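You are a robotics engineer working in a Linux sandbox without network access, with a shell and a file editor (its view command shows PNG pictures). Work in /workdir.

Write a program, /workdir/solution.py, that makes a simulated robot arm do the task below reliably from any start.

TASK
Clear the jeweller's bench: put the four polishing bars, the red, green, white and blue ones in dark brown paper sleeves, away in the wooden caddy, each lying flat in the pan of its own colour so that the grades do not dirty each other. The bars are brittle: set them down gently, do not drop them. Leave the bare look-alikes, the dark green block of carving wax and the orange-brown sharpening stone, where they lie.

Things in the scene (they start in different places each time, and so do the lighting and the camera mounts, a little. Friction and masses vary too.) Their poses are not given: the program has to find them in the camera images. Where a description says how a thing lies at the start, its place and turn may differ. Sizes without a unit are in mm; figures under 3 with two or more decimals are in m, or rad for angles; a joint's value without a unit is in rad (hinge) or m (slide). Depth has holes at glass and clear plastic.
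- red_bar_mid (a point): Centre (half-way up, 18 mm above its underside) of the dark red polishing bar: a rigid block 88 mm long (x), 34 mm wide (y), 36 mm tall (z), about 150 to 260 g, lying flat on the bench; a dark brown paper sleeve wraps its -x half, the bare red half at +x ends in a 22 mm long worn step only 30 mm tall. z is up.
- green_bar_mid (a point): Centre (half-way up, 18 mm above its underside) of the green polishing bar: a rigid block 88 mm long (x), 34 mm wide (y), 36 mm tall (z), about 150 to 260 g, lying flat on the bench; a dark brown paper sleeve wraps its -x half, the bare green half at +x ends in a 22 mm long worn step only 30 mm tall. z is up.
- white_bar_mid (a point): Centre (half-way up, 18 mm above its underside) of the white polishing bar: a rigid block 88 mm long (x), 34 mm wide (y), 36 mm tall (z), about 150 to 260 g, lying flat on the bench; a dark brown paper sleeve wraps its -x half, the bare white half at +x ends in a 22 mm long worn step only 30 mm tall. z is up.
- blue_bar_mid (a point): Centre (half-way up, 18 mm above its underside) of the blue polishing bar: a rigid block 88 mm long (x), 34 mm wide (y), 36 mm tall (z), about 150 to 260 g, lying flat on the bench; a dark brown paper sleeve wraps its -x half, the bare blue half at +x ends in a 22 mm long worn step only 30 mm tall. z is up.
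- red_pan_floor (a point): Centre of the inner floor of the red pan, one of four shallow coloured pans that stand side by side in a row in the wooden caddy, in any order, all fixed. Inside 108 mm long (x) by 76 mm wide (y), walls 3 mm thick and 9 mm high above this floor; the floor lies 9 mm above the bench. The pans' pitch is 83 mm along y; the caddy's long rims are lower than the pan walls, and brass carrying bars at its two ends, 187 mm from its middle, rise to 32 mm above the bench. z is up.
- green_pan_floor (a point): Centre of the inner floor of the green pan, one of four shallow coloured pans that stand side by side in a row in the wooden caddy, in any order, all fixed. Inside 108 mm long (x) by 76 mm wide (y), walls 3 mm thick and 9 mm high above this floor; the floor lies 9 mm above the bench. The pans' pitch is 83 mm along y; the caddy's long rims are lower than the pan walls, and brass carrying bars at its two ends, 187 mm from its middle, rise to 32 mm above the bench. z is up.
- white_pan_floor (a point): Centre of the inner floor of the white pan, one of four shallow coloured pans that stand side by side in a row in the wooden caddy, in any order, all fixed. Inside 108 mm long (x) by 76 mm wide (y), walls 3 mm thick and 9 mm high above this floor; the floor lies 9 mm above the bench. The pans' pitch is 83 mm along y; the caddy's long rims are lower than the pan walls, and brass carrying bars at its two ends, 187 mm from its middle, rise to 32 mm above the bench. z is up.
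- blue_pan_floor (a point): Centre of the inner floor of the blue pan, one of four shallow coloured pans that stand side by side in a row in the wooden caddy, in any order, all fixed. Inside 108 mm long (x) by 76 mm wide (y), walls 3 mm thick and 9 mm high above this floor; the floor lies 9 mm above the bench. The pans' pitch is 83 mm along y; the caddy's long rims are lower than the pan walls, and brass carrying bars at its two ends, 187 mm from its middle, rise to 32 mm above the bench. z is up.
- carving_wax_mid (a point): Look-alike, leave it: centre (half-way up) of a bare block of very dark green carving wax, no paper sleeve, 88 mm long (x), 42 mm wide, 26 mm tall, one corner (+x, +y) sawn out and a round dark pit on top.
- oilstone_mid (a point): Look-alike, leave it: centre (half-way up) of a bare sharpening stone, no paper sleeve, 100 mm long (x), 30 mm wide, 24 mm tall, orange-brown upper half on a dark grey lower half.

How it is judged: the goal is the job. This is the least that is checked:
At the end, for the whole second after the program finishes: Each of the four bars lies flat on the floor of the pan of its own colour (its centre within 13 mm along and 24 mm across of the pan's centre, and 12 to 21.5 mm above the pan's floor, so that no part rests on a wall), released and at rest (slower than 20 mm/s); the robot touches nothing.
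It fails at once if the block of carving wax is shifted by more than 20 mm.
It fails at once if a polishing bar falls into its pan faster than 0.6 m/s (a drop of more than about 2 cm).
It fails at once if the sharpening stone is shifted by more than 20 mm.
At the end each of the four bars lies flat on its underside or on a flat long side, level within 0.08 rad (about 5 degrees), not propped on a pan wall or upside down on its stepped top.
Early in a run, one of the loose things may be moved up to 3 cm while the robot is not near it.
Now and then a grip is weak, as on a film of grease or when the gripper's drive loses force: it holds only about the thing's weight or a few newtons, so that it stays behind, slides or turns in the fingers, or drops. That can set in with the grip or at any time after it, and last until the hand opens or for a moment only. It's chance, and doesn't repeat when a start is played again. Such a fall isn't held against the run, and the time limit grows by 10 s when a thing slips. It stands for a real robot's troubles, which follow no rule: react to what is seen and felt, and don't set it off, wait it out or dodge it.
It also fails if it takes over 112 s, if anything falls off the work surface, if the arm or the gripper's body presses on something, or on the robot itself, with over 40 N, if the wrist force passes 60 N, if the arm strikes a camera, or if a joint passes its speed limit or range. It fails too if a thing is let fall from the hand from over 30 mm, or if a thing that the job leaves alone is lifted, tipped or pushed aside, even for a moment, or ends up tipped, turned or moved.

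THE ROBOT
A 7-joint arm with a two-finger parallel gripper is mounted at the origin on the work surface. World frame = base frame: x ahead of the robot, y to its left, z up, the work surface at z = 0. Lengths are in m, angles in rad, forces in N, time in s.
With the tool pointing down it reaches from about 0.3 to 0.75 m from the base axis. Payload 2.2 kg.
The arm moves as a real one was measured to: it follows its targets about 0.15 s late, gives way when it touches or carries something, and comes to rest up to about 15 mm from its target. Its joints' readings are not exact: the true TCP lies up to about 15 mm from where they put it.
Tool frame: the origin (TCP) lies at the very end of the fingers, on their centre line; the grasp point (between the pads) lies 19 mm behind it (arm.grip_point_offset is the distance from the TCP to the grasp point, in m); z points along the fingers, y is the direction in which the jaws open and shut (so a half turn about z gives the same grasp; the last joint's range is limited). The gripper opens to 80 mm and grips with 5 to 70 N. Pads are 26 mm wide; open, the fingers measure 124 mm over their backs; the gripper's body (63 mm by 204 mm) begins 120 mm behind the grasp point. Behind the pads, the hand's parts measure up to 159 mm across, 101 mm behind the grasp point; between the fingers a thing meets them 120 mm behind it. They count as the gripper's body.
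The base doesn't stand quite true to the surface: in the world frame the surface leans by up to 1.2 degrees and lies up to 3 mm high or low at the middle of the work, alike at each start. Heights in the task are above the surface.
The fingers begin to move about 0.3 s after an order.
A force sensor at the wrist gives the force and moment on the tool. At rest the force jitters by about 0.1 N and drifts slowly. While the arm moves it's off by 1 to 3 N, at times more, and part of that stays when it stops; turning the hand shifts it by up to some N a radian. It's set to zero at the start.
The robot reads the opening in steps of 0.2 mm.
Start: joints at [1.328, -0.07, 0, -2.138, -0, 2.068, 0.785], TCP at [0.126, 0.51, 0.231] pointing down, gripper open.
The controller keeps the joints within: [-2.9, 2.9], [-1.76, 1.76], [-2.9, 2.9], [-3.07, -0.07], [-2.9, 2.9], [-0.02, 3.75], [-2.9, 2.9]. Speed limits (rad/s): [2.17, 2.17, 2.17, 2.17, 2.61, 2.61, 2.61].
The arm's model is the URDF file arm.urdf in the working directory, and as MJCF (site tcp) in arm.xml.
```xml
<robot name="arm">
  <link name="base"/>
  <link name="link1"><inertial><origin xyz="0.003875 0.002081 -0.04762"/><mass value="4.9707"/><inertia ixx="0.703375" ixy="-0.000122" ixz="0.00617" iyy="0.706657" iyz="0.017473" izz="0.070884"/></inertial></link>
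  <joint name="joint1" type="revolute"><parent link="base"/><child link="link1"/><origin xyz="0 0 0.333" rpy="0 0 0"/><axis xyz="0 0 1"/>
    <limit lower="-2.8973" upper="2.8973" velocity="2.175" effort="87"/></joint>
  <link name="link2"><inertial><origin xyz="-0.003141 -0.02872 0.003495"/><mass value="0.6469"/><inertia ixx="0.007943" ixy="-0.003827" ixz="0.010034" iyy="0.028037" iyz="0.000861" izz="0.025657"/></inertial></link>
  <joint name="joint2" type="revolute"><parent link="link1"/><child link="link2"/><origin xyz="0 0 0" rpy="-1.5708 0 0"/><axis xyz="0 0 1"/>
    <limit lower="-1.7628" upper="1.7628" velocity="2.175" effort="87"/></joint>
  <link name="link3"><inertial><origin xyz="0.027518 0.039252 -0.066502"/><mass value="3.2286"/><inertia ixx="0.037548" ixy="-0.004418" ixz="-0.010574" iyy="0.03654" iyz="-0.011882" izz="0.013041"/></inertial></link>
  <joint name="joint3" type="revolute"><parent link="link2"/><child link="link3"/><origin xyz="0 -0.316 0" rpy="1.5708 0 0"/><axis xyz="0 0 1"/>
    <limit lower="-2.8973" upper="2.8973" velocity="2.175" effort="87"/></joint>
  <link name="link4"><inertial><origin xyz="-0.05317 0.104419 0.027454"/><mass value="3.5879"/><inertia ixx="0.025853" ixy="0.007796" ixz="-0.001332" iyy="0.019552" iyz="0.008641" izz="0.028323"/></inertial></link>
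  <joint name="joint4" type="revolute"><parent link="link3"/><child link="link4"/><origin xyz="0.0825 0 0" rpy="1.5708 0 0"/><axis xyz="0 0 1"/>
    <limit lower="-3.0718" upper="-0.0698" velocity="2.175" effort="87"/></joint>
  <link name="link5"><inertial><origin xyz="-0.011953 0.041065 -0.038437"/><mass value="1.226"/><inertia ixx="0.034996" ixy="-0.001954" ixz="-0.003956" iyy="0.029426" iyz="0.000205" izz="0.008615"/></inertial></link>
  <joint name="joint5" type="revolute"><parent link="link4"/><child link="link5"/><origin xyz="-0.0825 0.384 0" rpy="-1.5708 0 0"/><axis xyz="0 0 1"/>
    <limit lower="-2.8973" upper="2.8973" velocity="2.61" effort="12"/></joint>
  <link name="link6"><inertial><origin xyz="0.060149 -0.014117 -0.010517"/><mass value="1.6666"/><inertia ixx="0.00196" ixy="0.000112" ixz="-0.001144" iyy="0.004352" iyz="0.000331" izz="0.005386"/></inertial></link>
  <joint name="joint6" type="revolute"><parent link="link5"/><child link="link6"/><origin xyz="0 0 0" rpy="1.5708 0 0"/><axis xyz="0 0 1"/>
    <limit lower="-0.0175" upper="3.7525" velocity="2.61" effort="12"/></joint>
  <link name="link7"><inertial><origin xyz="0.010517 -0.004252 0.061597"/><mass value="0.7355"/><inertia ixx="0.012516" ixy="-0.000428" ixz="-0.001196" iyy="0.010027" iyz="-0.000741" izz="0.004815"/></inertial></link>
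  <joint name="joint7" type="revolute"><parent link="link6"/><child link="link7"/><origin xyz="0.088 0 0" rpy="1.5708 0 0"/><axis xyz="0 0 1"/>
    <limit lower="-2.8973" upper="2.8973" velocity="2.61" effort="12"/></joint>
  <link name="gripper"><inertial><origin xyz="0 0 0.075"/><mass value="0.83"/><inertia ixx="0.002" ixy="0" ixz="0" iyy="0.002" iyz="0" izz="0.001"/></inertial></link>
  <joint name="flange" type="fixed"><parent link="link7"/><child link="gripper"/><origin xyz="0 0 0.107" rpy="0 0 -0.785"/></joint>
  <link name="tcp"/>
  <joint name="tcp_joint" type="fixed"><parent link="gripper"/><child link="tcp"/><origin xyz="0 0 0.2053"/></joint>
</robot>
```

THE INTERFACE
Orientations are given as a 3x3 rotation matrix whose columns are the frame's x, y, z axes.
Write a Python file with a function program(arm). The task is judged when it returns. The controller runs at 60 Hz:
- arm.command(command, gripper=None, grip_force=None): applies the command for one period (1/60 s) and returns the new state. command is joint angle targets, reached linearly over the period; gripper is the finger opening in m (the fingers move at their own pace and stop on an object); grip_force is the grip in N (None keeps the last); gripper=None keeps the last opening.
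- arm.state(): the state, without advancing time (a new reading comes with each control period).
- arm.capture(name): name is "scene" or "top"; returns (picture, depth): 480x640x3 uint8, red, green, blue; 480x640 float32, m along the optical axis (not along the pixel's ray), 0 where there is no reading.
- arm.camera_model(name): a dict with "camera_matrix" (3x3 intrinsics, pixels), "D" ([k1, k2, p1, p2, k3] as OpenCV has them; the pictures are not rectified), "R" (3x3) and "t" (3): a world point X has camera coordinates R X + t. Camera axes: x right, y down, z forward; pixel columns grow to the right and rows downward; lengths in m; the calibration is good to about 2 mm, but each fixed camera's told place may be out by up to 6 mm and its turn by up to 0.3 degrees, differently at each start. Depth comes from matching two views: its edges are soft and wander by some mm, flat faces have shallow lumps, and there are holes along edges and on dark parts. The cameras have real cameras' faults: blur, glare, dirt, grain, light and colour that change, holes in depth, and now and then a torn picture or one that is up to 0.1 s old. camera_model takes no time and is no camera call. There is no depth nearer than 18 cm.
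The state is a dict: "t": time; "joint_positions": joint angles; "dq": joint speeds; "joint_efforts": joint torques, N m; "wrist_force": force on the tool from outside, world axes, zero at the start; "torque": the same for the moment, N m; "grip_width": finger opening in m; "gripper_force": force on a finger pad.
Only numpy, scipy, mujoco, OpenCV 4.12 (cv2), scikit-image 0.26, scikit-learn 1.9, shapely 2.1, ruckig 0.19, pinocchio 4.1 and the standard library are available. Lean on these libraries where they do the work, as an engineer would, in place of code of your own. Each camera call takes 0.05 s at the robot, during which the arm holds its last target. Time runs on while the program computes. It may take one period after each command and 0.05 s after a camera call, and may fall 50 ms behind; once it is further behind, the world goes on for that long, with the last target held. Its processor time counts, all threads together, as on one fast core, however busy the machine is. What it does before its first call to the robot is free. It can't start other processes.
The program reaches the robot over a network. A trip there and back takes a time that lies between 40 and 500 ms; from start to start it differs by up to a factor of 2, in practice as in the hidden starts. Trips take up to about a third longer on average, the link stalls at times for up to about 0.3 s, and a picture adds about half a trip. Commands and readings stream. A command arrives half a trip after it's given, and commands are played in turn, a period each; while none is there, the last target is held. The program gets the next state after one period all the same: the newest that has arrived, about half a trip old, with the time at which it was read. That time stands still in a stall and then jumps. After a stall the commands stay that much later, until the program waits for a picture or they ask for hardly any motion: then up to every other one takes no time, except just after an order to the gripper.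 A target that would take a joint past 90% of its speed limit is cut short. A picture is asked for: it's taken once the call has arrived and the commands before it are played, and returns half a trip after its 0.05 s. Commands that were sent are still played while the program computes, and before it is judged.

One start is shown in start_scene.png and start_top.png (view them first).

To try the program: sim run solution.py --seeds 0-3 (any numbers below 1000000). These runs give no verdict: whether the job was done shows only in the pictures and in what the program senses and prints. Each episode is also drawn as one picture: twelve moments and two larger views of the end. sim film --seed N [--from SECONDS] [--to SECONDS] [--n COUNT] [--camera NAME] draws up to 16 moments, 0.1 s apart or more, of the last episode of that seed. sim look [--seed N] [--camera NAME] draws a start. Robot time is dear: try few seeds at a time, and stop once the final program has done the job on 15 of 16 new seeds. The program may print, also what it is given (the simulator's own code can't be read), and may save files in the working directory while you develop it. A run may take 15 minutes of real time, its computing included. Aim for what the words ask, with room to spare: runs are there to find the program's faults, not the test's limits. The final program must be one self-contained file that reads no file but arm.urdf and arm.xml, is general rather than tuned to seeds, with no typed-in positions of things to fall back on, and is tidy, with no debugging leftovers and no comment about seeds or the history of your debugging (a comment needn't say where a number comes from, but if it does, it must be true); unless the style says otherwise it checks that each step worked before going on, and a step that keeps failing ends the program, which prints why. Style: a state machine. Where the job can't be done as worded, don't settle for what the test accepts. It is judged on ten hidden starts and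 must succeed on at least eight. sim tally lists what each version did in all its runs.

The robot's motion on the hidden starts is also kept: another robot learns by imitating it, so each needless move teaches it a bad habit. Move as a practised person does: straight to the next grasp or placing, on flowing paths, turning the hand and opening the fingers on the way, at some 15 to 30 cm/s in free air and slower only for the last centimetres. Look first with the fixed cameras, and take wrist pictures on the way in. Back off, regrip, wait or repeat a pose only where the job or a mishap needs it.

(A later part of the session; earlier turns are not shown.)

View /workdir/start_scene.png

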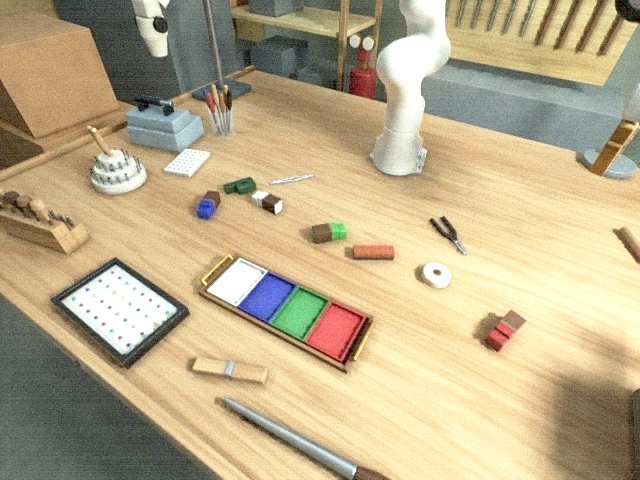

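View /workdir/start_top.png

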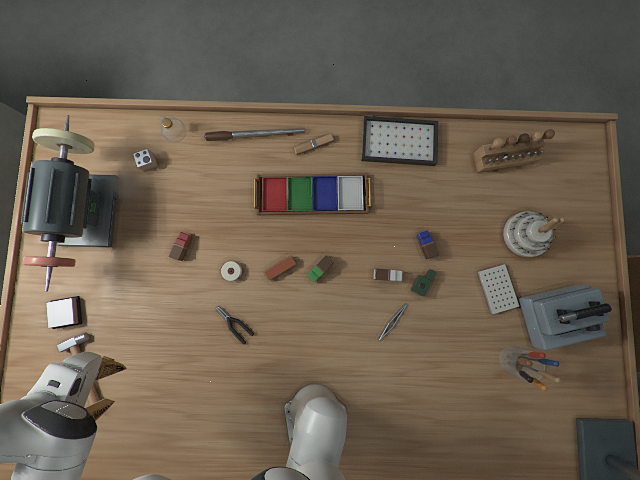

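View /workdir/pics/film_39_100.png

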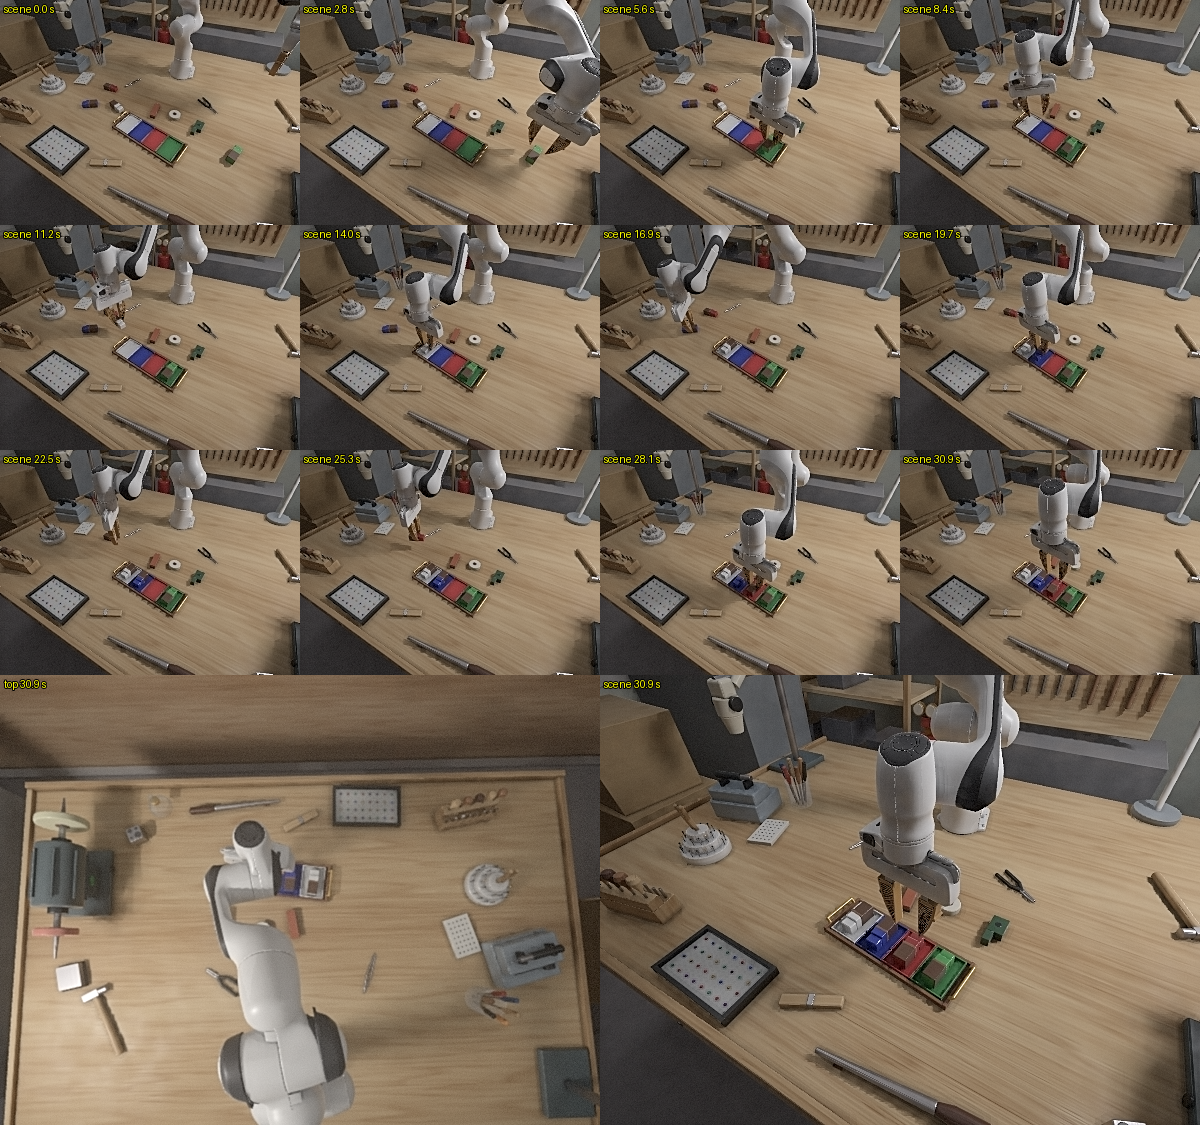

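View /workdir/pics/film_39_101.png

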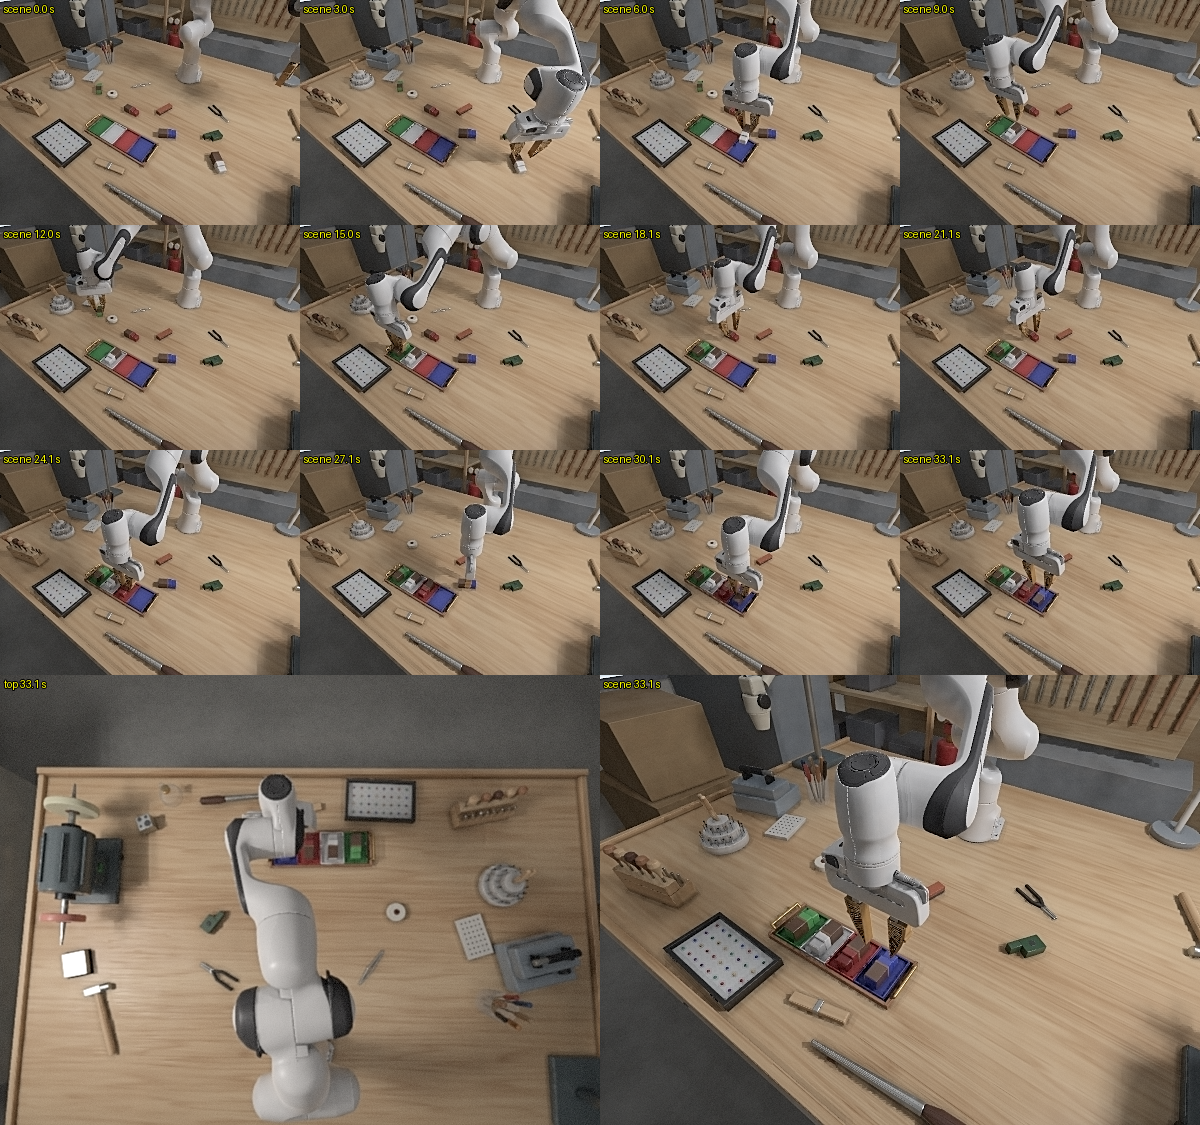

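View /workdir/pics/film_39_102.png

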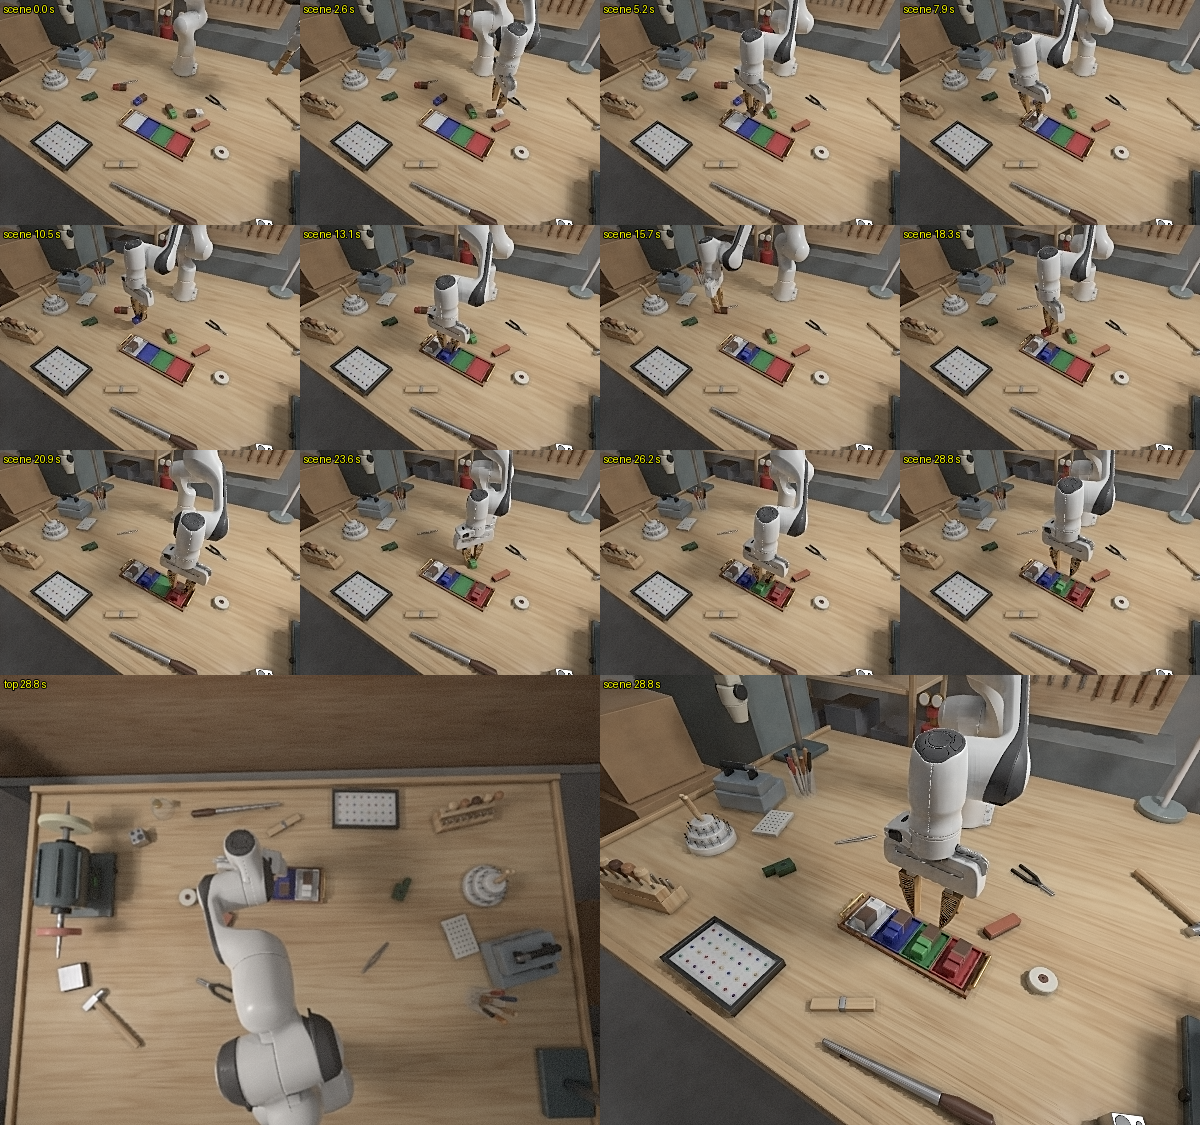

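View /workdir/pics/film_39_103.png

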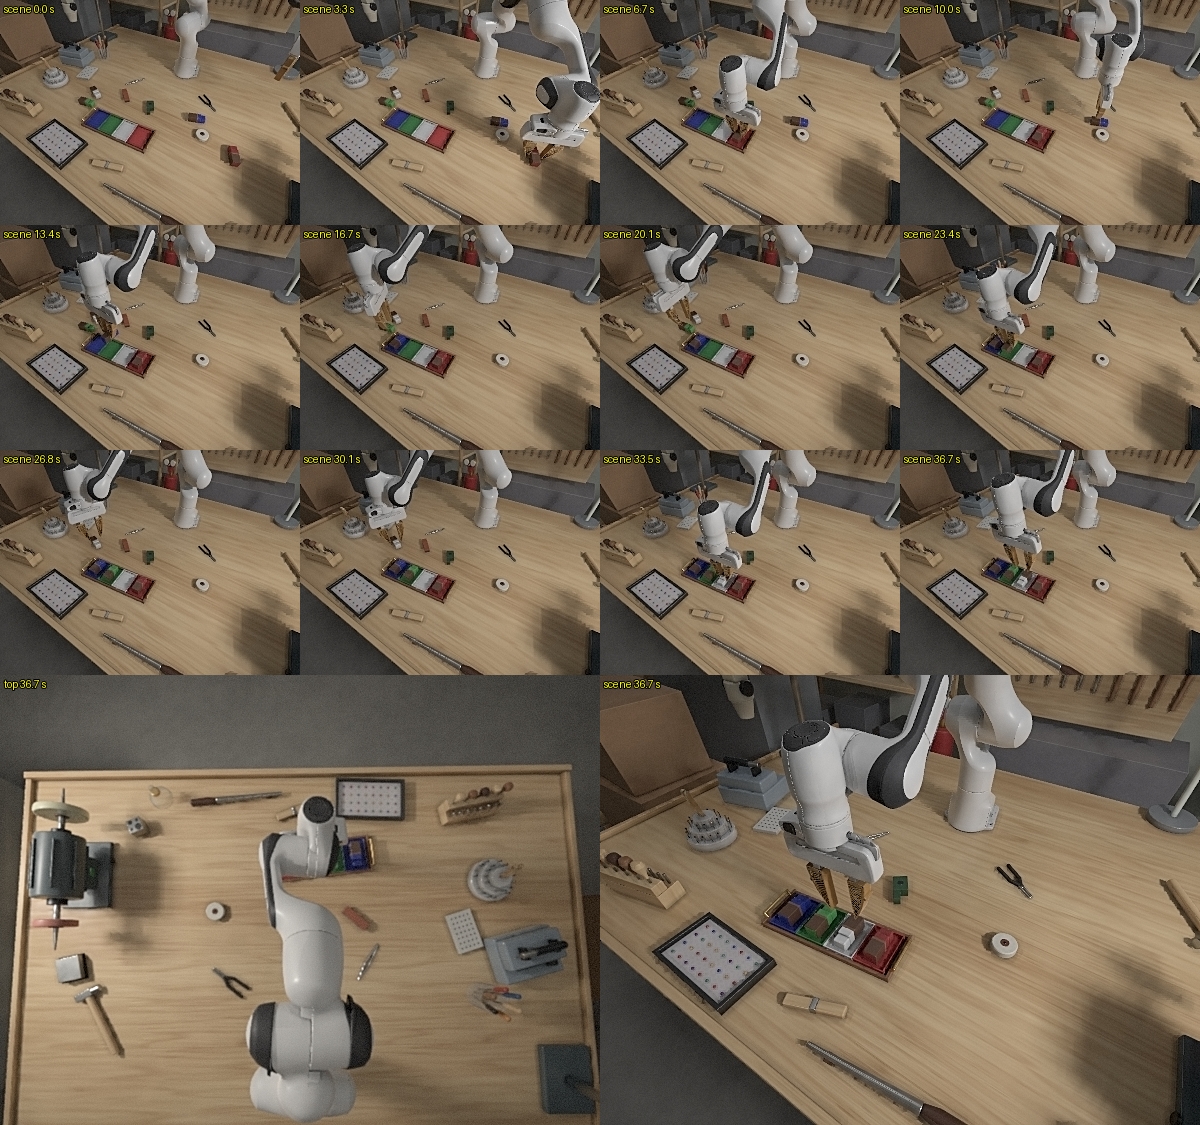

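```bash
cd /workdir && sim run solution.py --seeds 104-107
```

```text
seed 104: ran (31.52 s, 0.23 s of it while the program computed)
  peaks (forces smoothed over 0.04 s; joint_speed as a share of its limit): {'wrist_N': 5.49, 'joint_speed': 0.48}
  printed:
      6.9 s  green: set down
      8.9 s  white: the fingers were not seen clearly
      9.0 s  white: the bar is not where it was
      9.1 s  white: the bar is not where it was
     16.1 s  white: set down
     23.2 s  red: set down
     29.2 s  blue: set down
     30.2 s  red: in its pan: -1.9 mm along, +1.5 across, 18.3 up, 7.5 clear of the walls
     30.2 s  green: in its pan: +1.7 mm along, +1.7 across, 17.5 up, 7.4 clear of the walls
     30.2 s  white: in its pan: +4.5 mm along, +2.2 across, 17.9 up, 4.4 clear of the walls
     30.2 s  blue: in its pan: +1.5 mm along, +0.6 across, 18.2 up, 8.3 clear of the walls
seed 105: ran (29.48 s, 0.17 s of it while the program computed)
  peaks (forces smoothed over 0.04 s; joint_speed as a share of its limit): {'wrist_N': 5.83, 'joint_speed': 0.51}
  printed:
      7.7 s  red: set down
      9.7 s  white: the bar has moved by 18 mm
     14.3 s  white: set down
     21.7 s  blue: set down
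     27.2 s  green: set down
     28.2 s  red: in its pan: -0.4 mm along, +0.4 across, 18.6 up, 8.8 clear of the walls
     28.2 s  green: in its pan: +1.0 mm along, +0.9 across, 16.9 up, 8.0 clear of the walls
     28.2 s  white: in its pan: +2.3 mm along, +2.3 across, 17.6 up, 6.6 clear of the walls
     28.2 s  blue: in its pan: +2.1 mm along, +0.7 across, 17.4 up, 7.3 clear of the walls
seed 106: ran (31.08 s, 0.17 s of it while the program computed)
  peaks (forces smoothed over 0.04 s; joint_speed as a share of its limit): {'wrist_N': 6.23, 'joint_speed': 0.6}
  printed:
      7.9 s  white: set down
     15.2 s  red: set down
     21.9 s  green: set down
     28.8 s  blue: set down
     29.8 s  red: in its pan: -4.4 mm along, +0.6 across, 17.7 up, 5.2 clear of the walls
     29.8 s  green: in its pan: -0.3 mm along, -0.3 across, 20.1 up, 8.0 clear of the walls
     29.8 s  white: in its pan: +1.2 mm along, +2.0 across, 17.0 up, 7.8 clear of the walls
     29.8 s  blue: in its pan: +1.5 mm along, +0.2 across, 18.1 up, 7.4 clear of the walls
seed 107: ran (30.09 s, 0.17 s of it while the program computed)
  peaks (forces smoothed over 0.04 s; joint_speed as a share of its limit): {'wrist_N': 6.41, 'joint_speed': 0.53}
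  printed:
      7.6 s  green: set down
      9.8 s  red: the bar has moved by 22 mm
     15.1 s  red: set down
     21.7 s  white: set down
     27.8 s  blue: set down
     28.8 s  red: in its pan: +1.4 mm along, -0.9 across, 17.6 up, 7.9 clear of the walls
     28.8 s  green: in its pan: +2.3 mm along, +3.0 across, 18.0 up, 6.1 clear of the walls
     28.8 s  white: in its pan: +1.4 mm along, +1.0 across, 17.9 up, 7.9 clear of the walls
     28.8 s  blue: in its pan: +0.6 mm along, +0.5 across, 15.8 up, 8.1 clear of the walls
seed 104 drawn, picture: /workdir/pics/film_43_104.png
seed 105 drawn, picture: /workdir/pics/film_43_105.png
seed 106 drawn, picture: /workdir/pics/film_43_106.png
seed 107 drawn, picture: /workdir/pics/film_43_107.png
4 run
```

View /workdir/pics/film_43_104.png

```bash
cd /workdir && cat > ends.py <<'E'
import sys,cv2,numpy as np
rows=[]
for f in sys.argv[1:]:
    im=cv2.imread(f); a=cv2.resize(im[0:225,0:300],(600,450),interpolation=cv2.INTER_CUBIC); b=im[675:1125,600:1200]; c=im[675:1125,0:600]
    rows.append(np.hstack([a[100:400,50:550],b[100:400,50:550],c[60:360,100:560]])); cv2.putText(rows[-1],f[-7:-4],(4,20),0,.7,(0,255,255),2)
cv2.imwrite('pics/ends.png',np.vstack(rows))
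E
python ends.py pics/film_43_10[4-7].png; sim film --seed 104 --from 8.2 --to 12.7 --n 12
```

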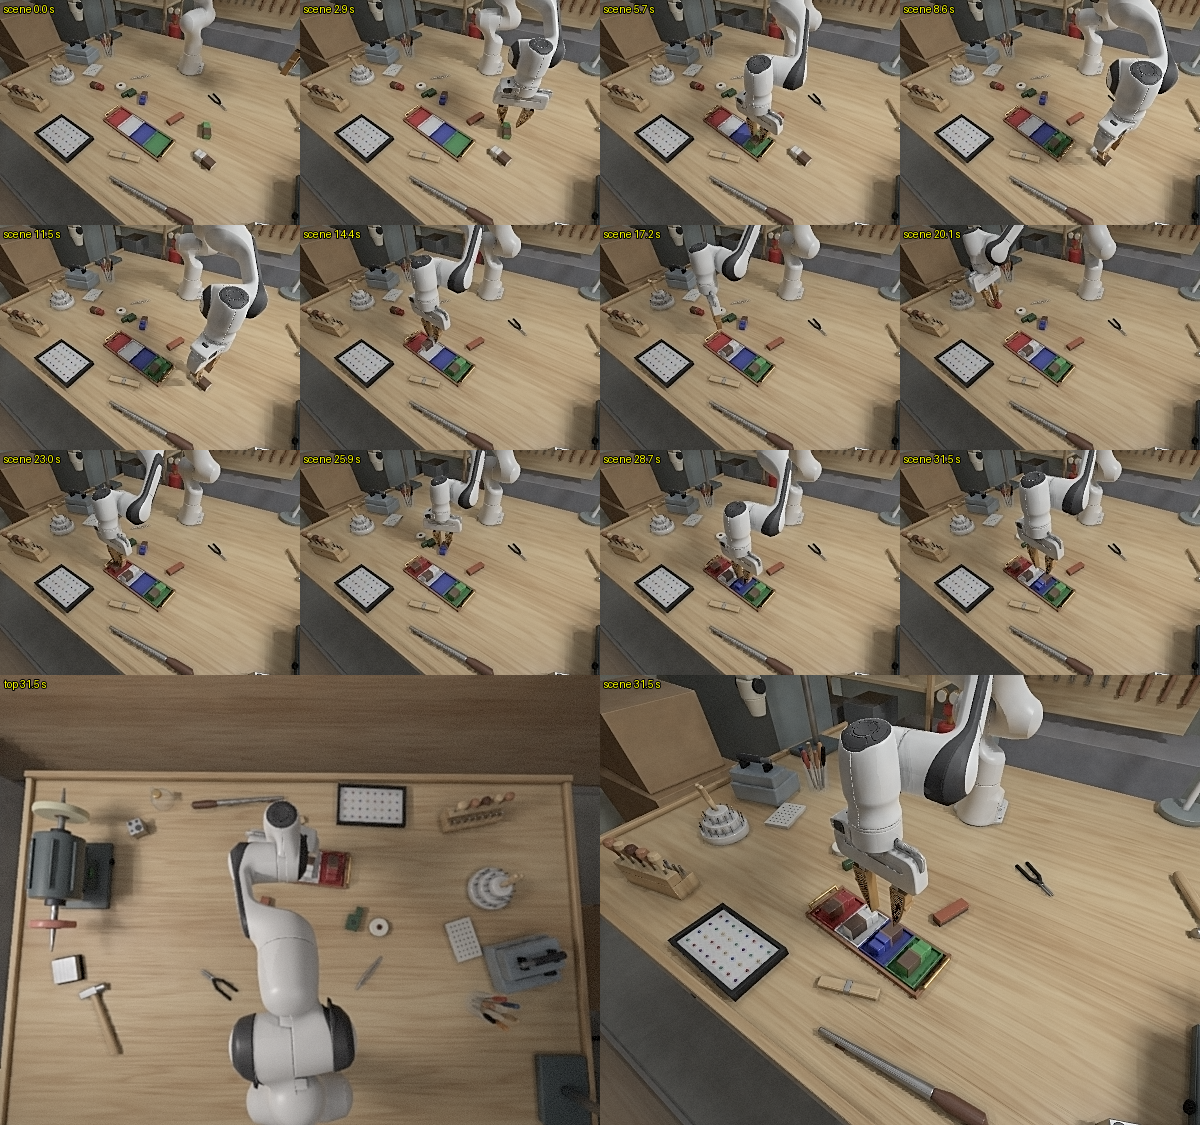

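```text
picture: /workdir/pics/part_0_104.png
```

View /workdir/pics/part_0_104.png

View /workdir/pics/ends.png

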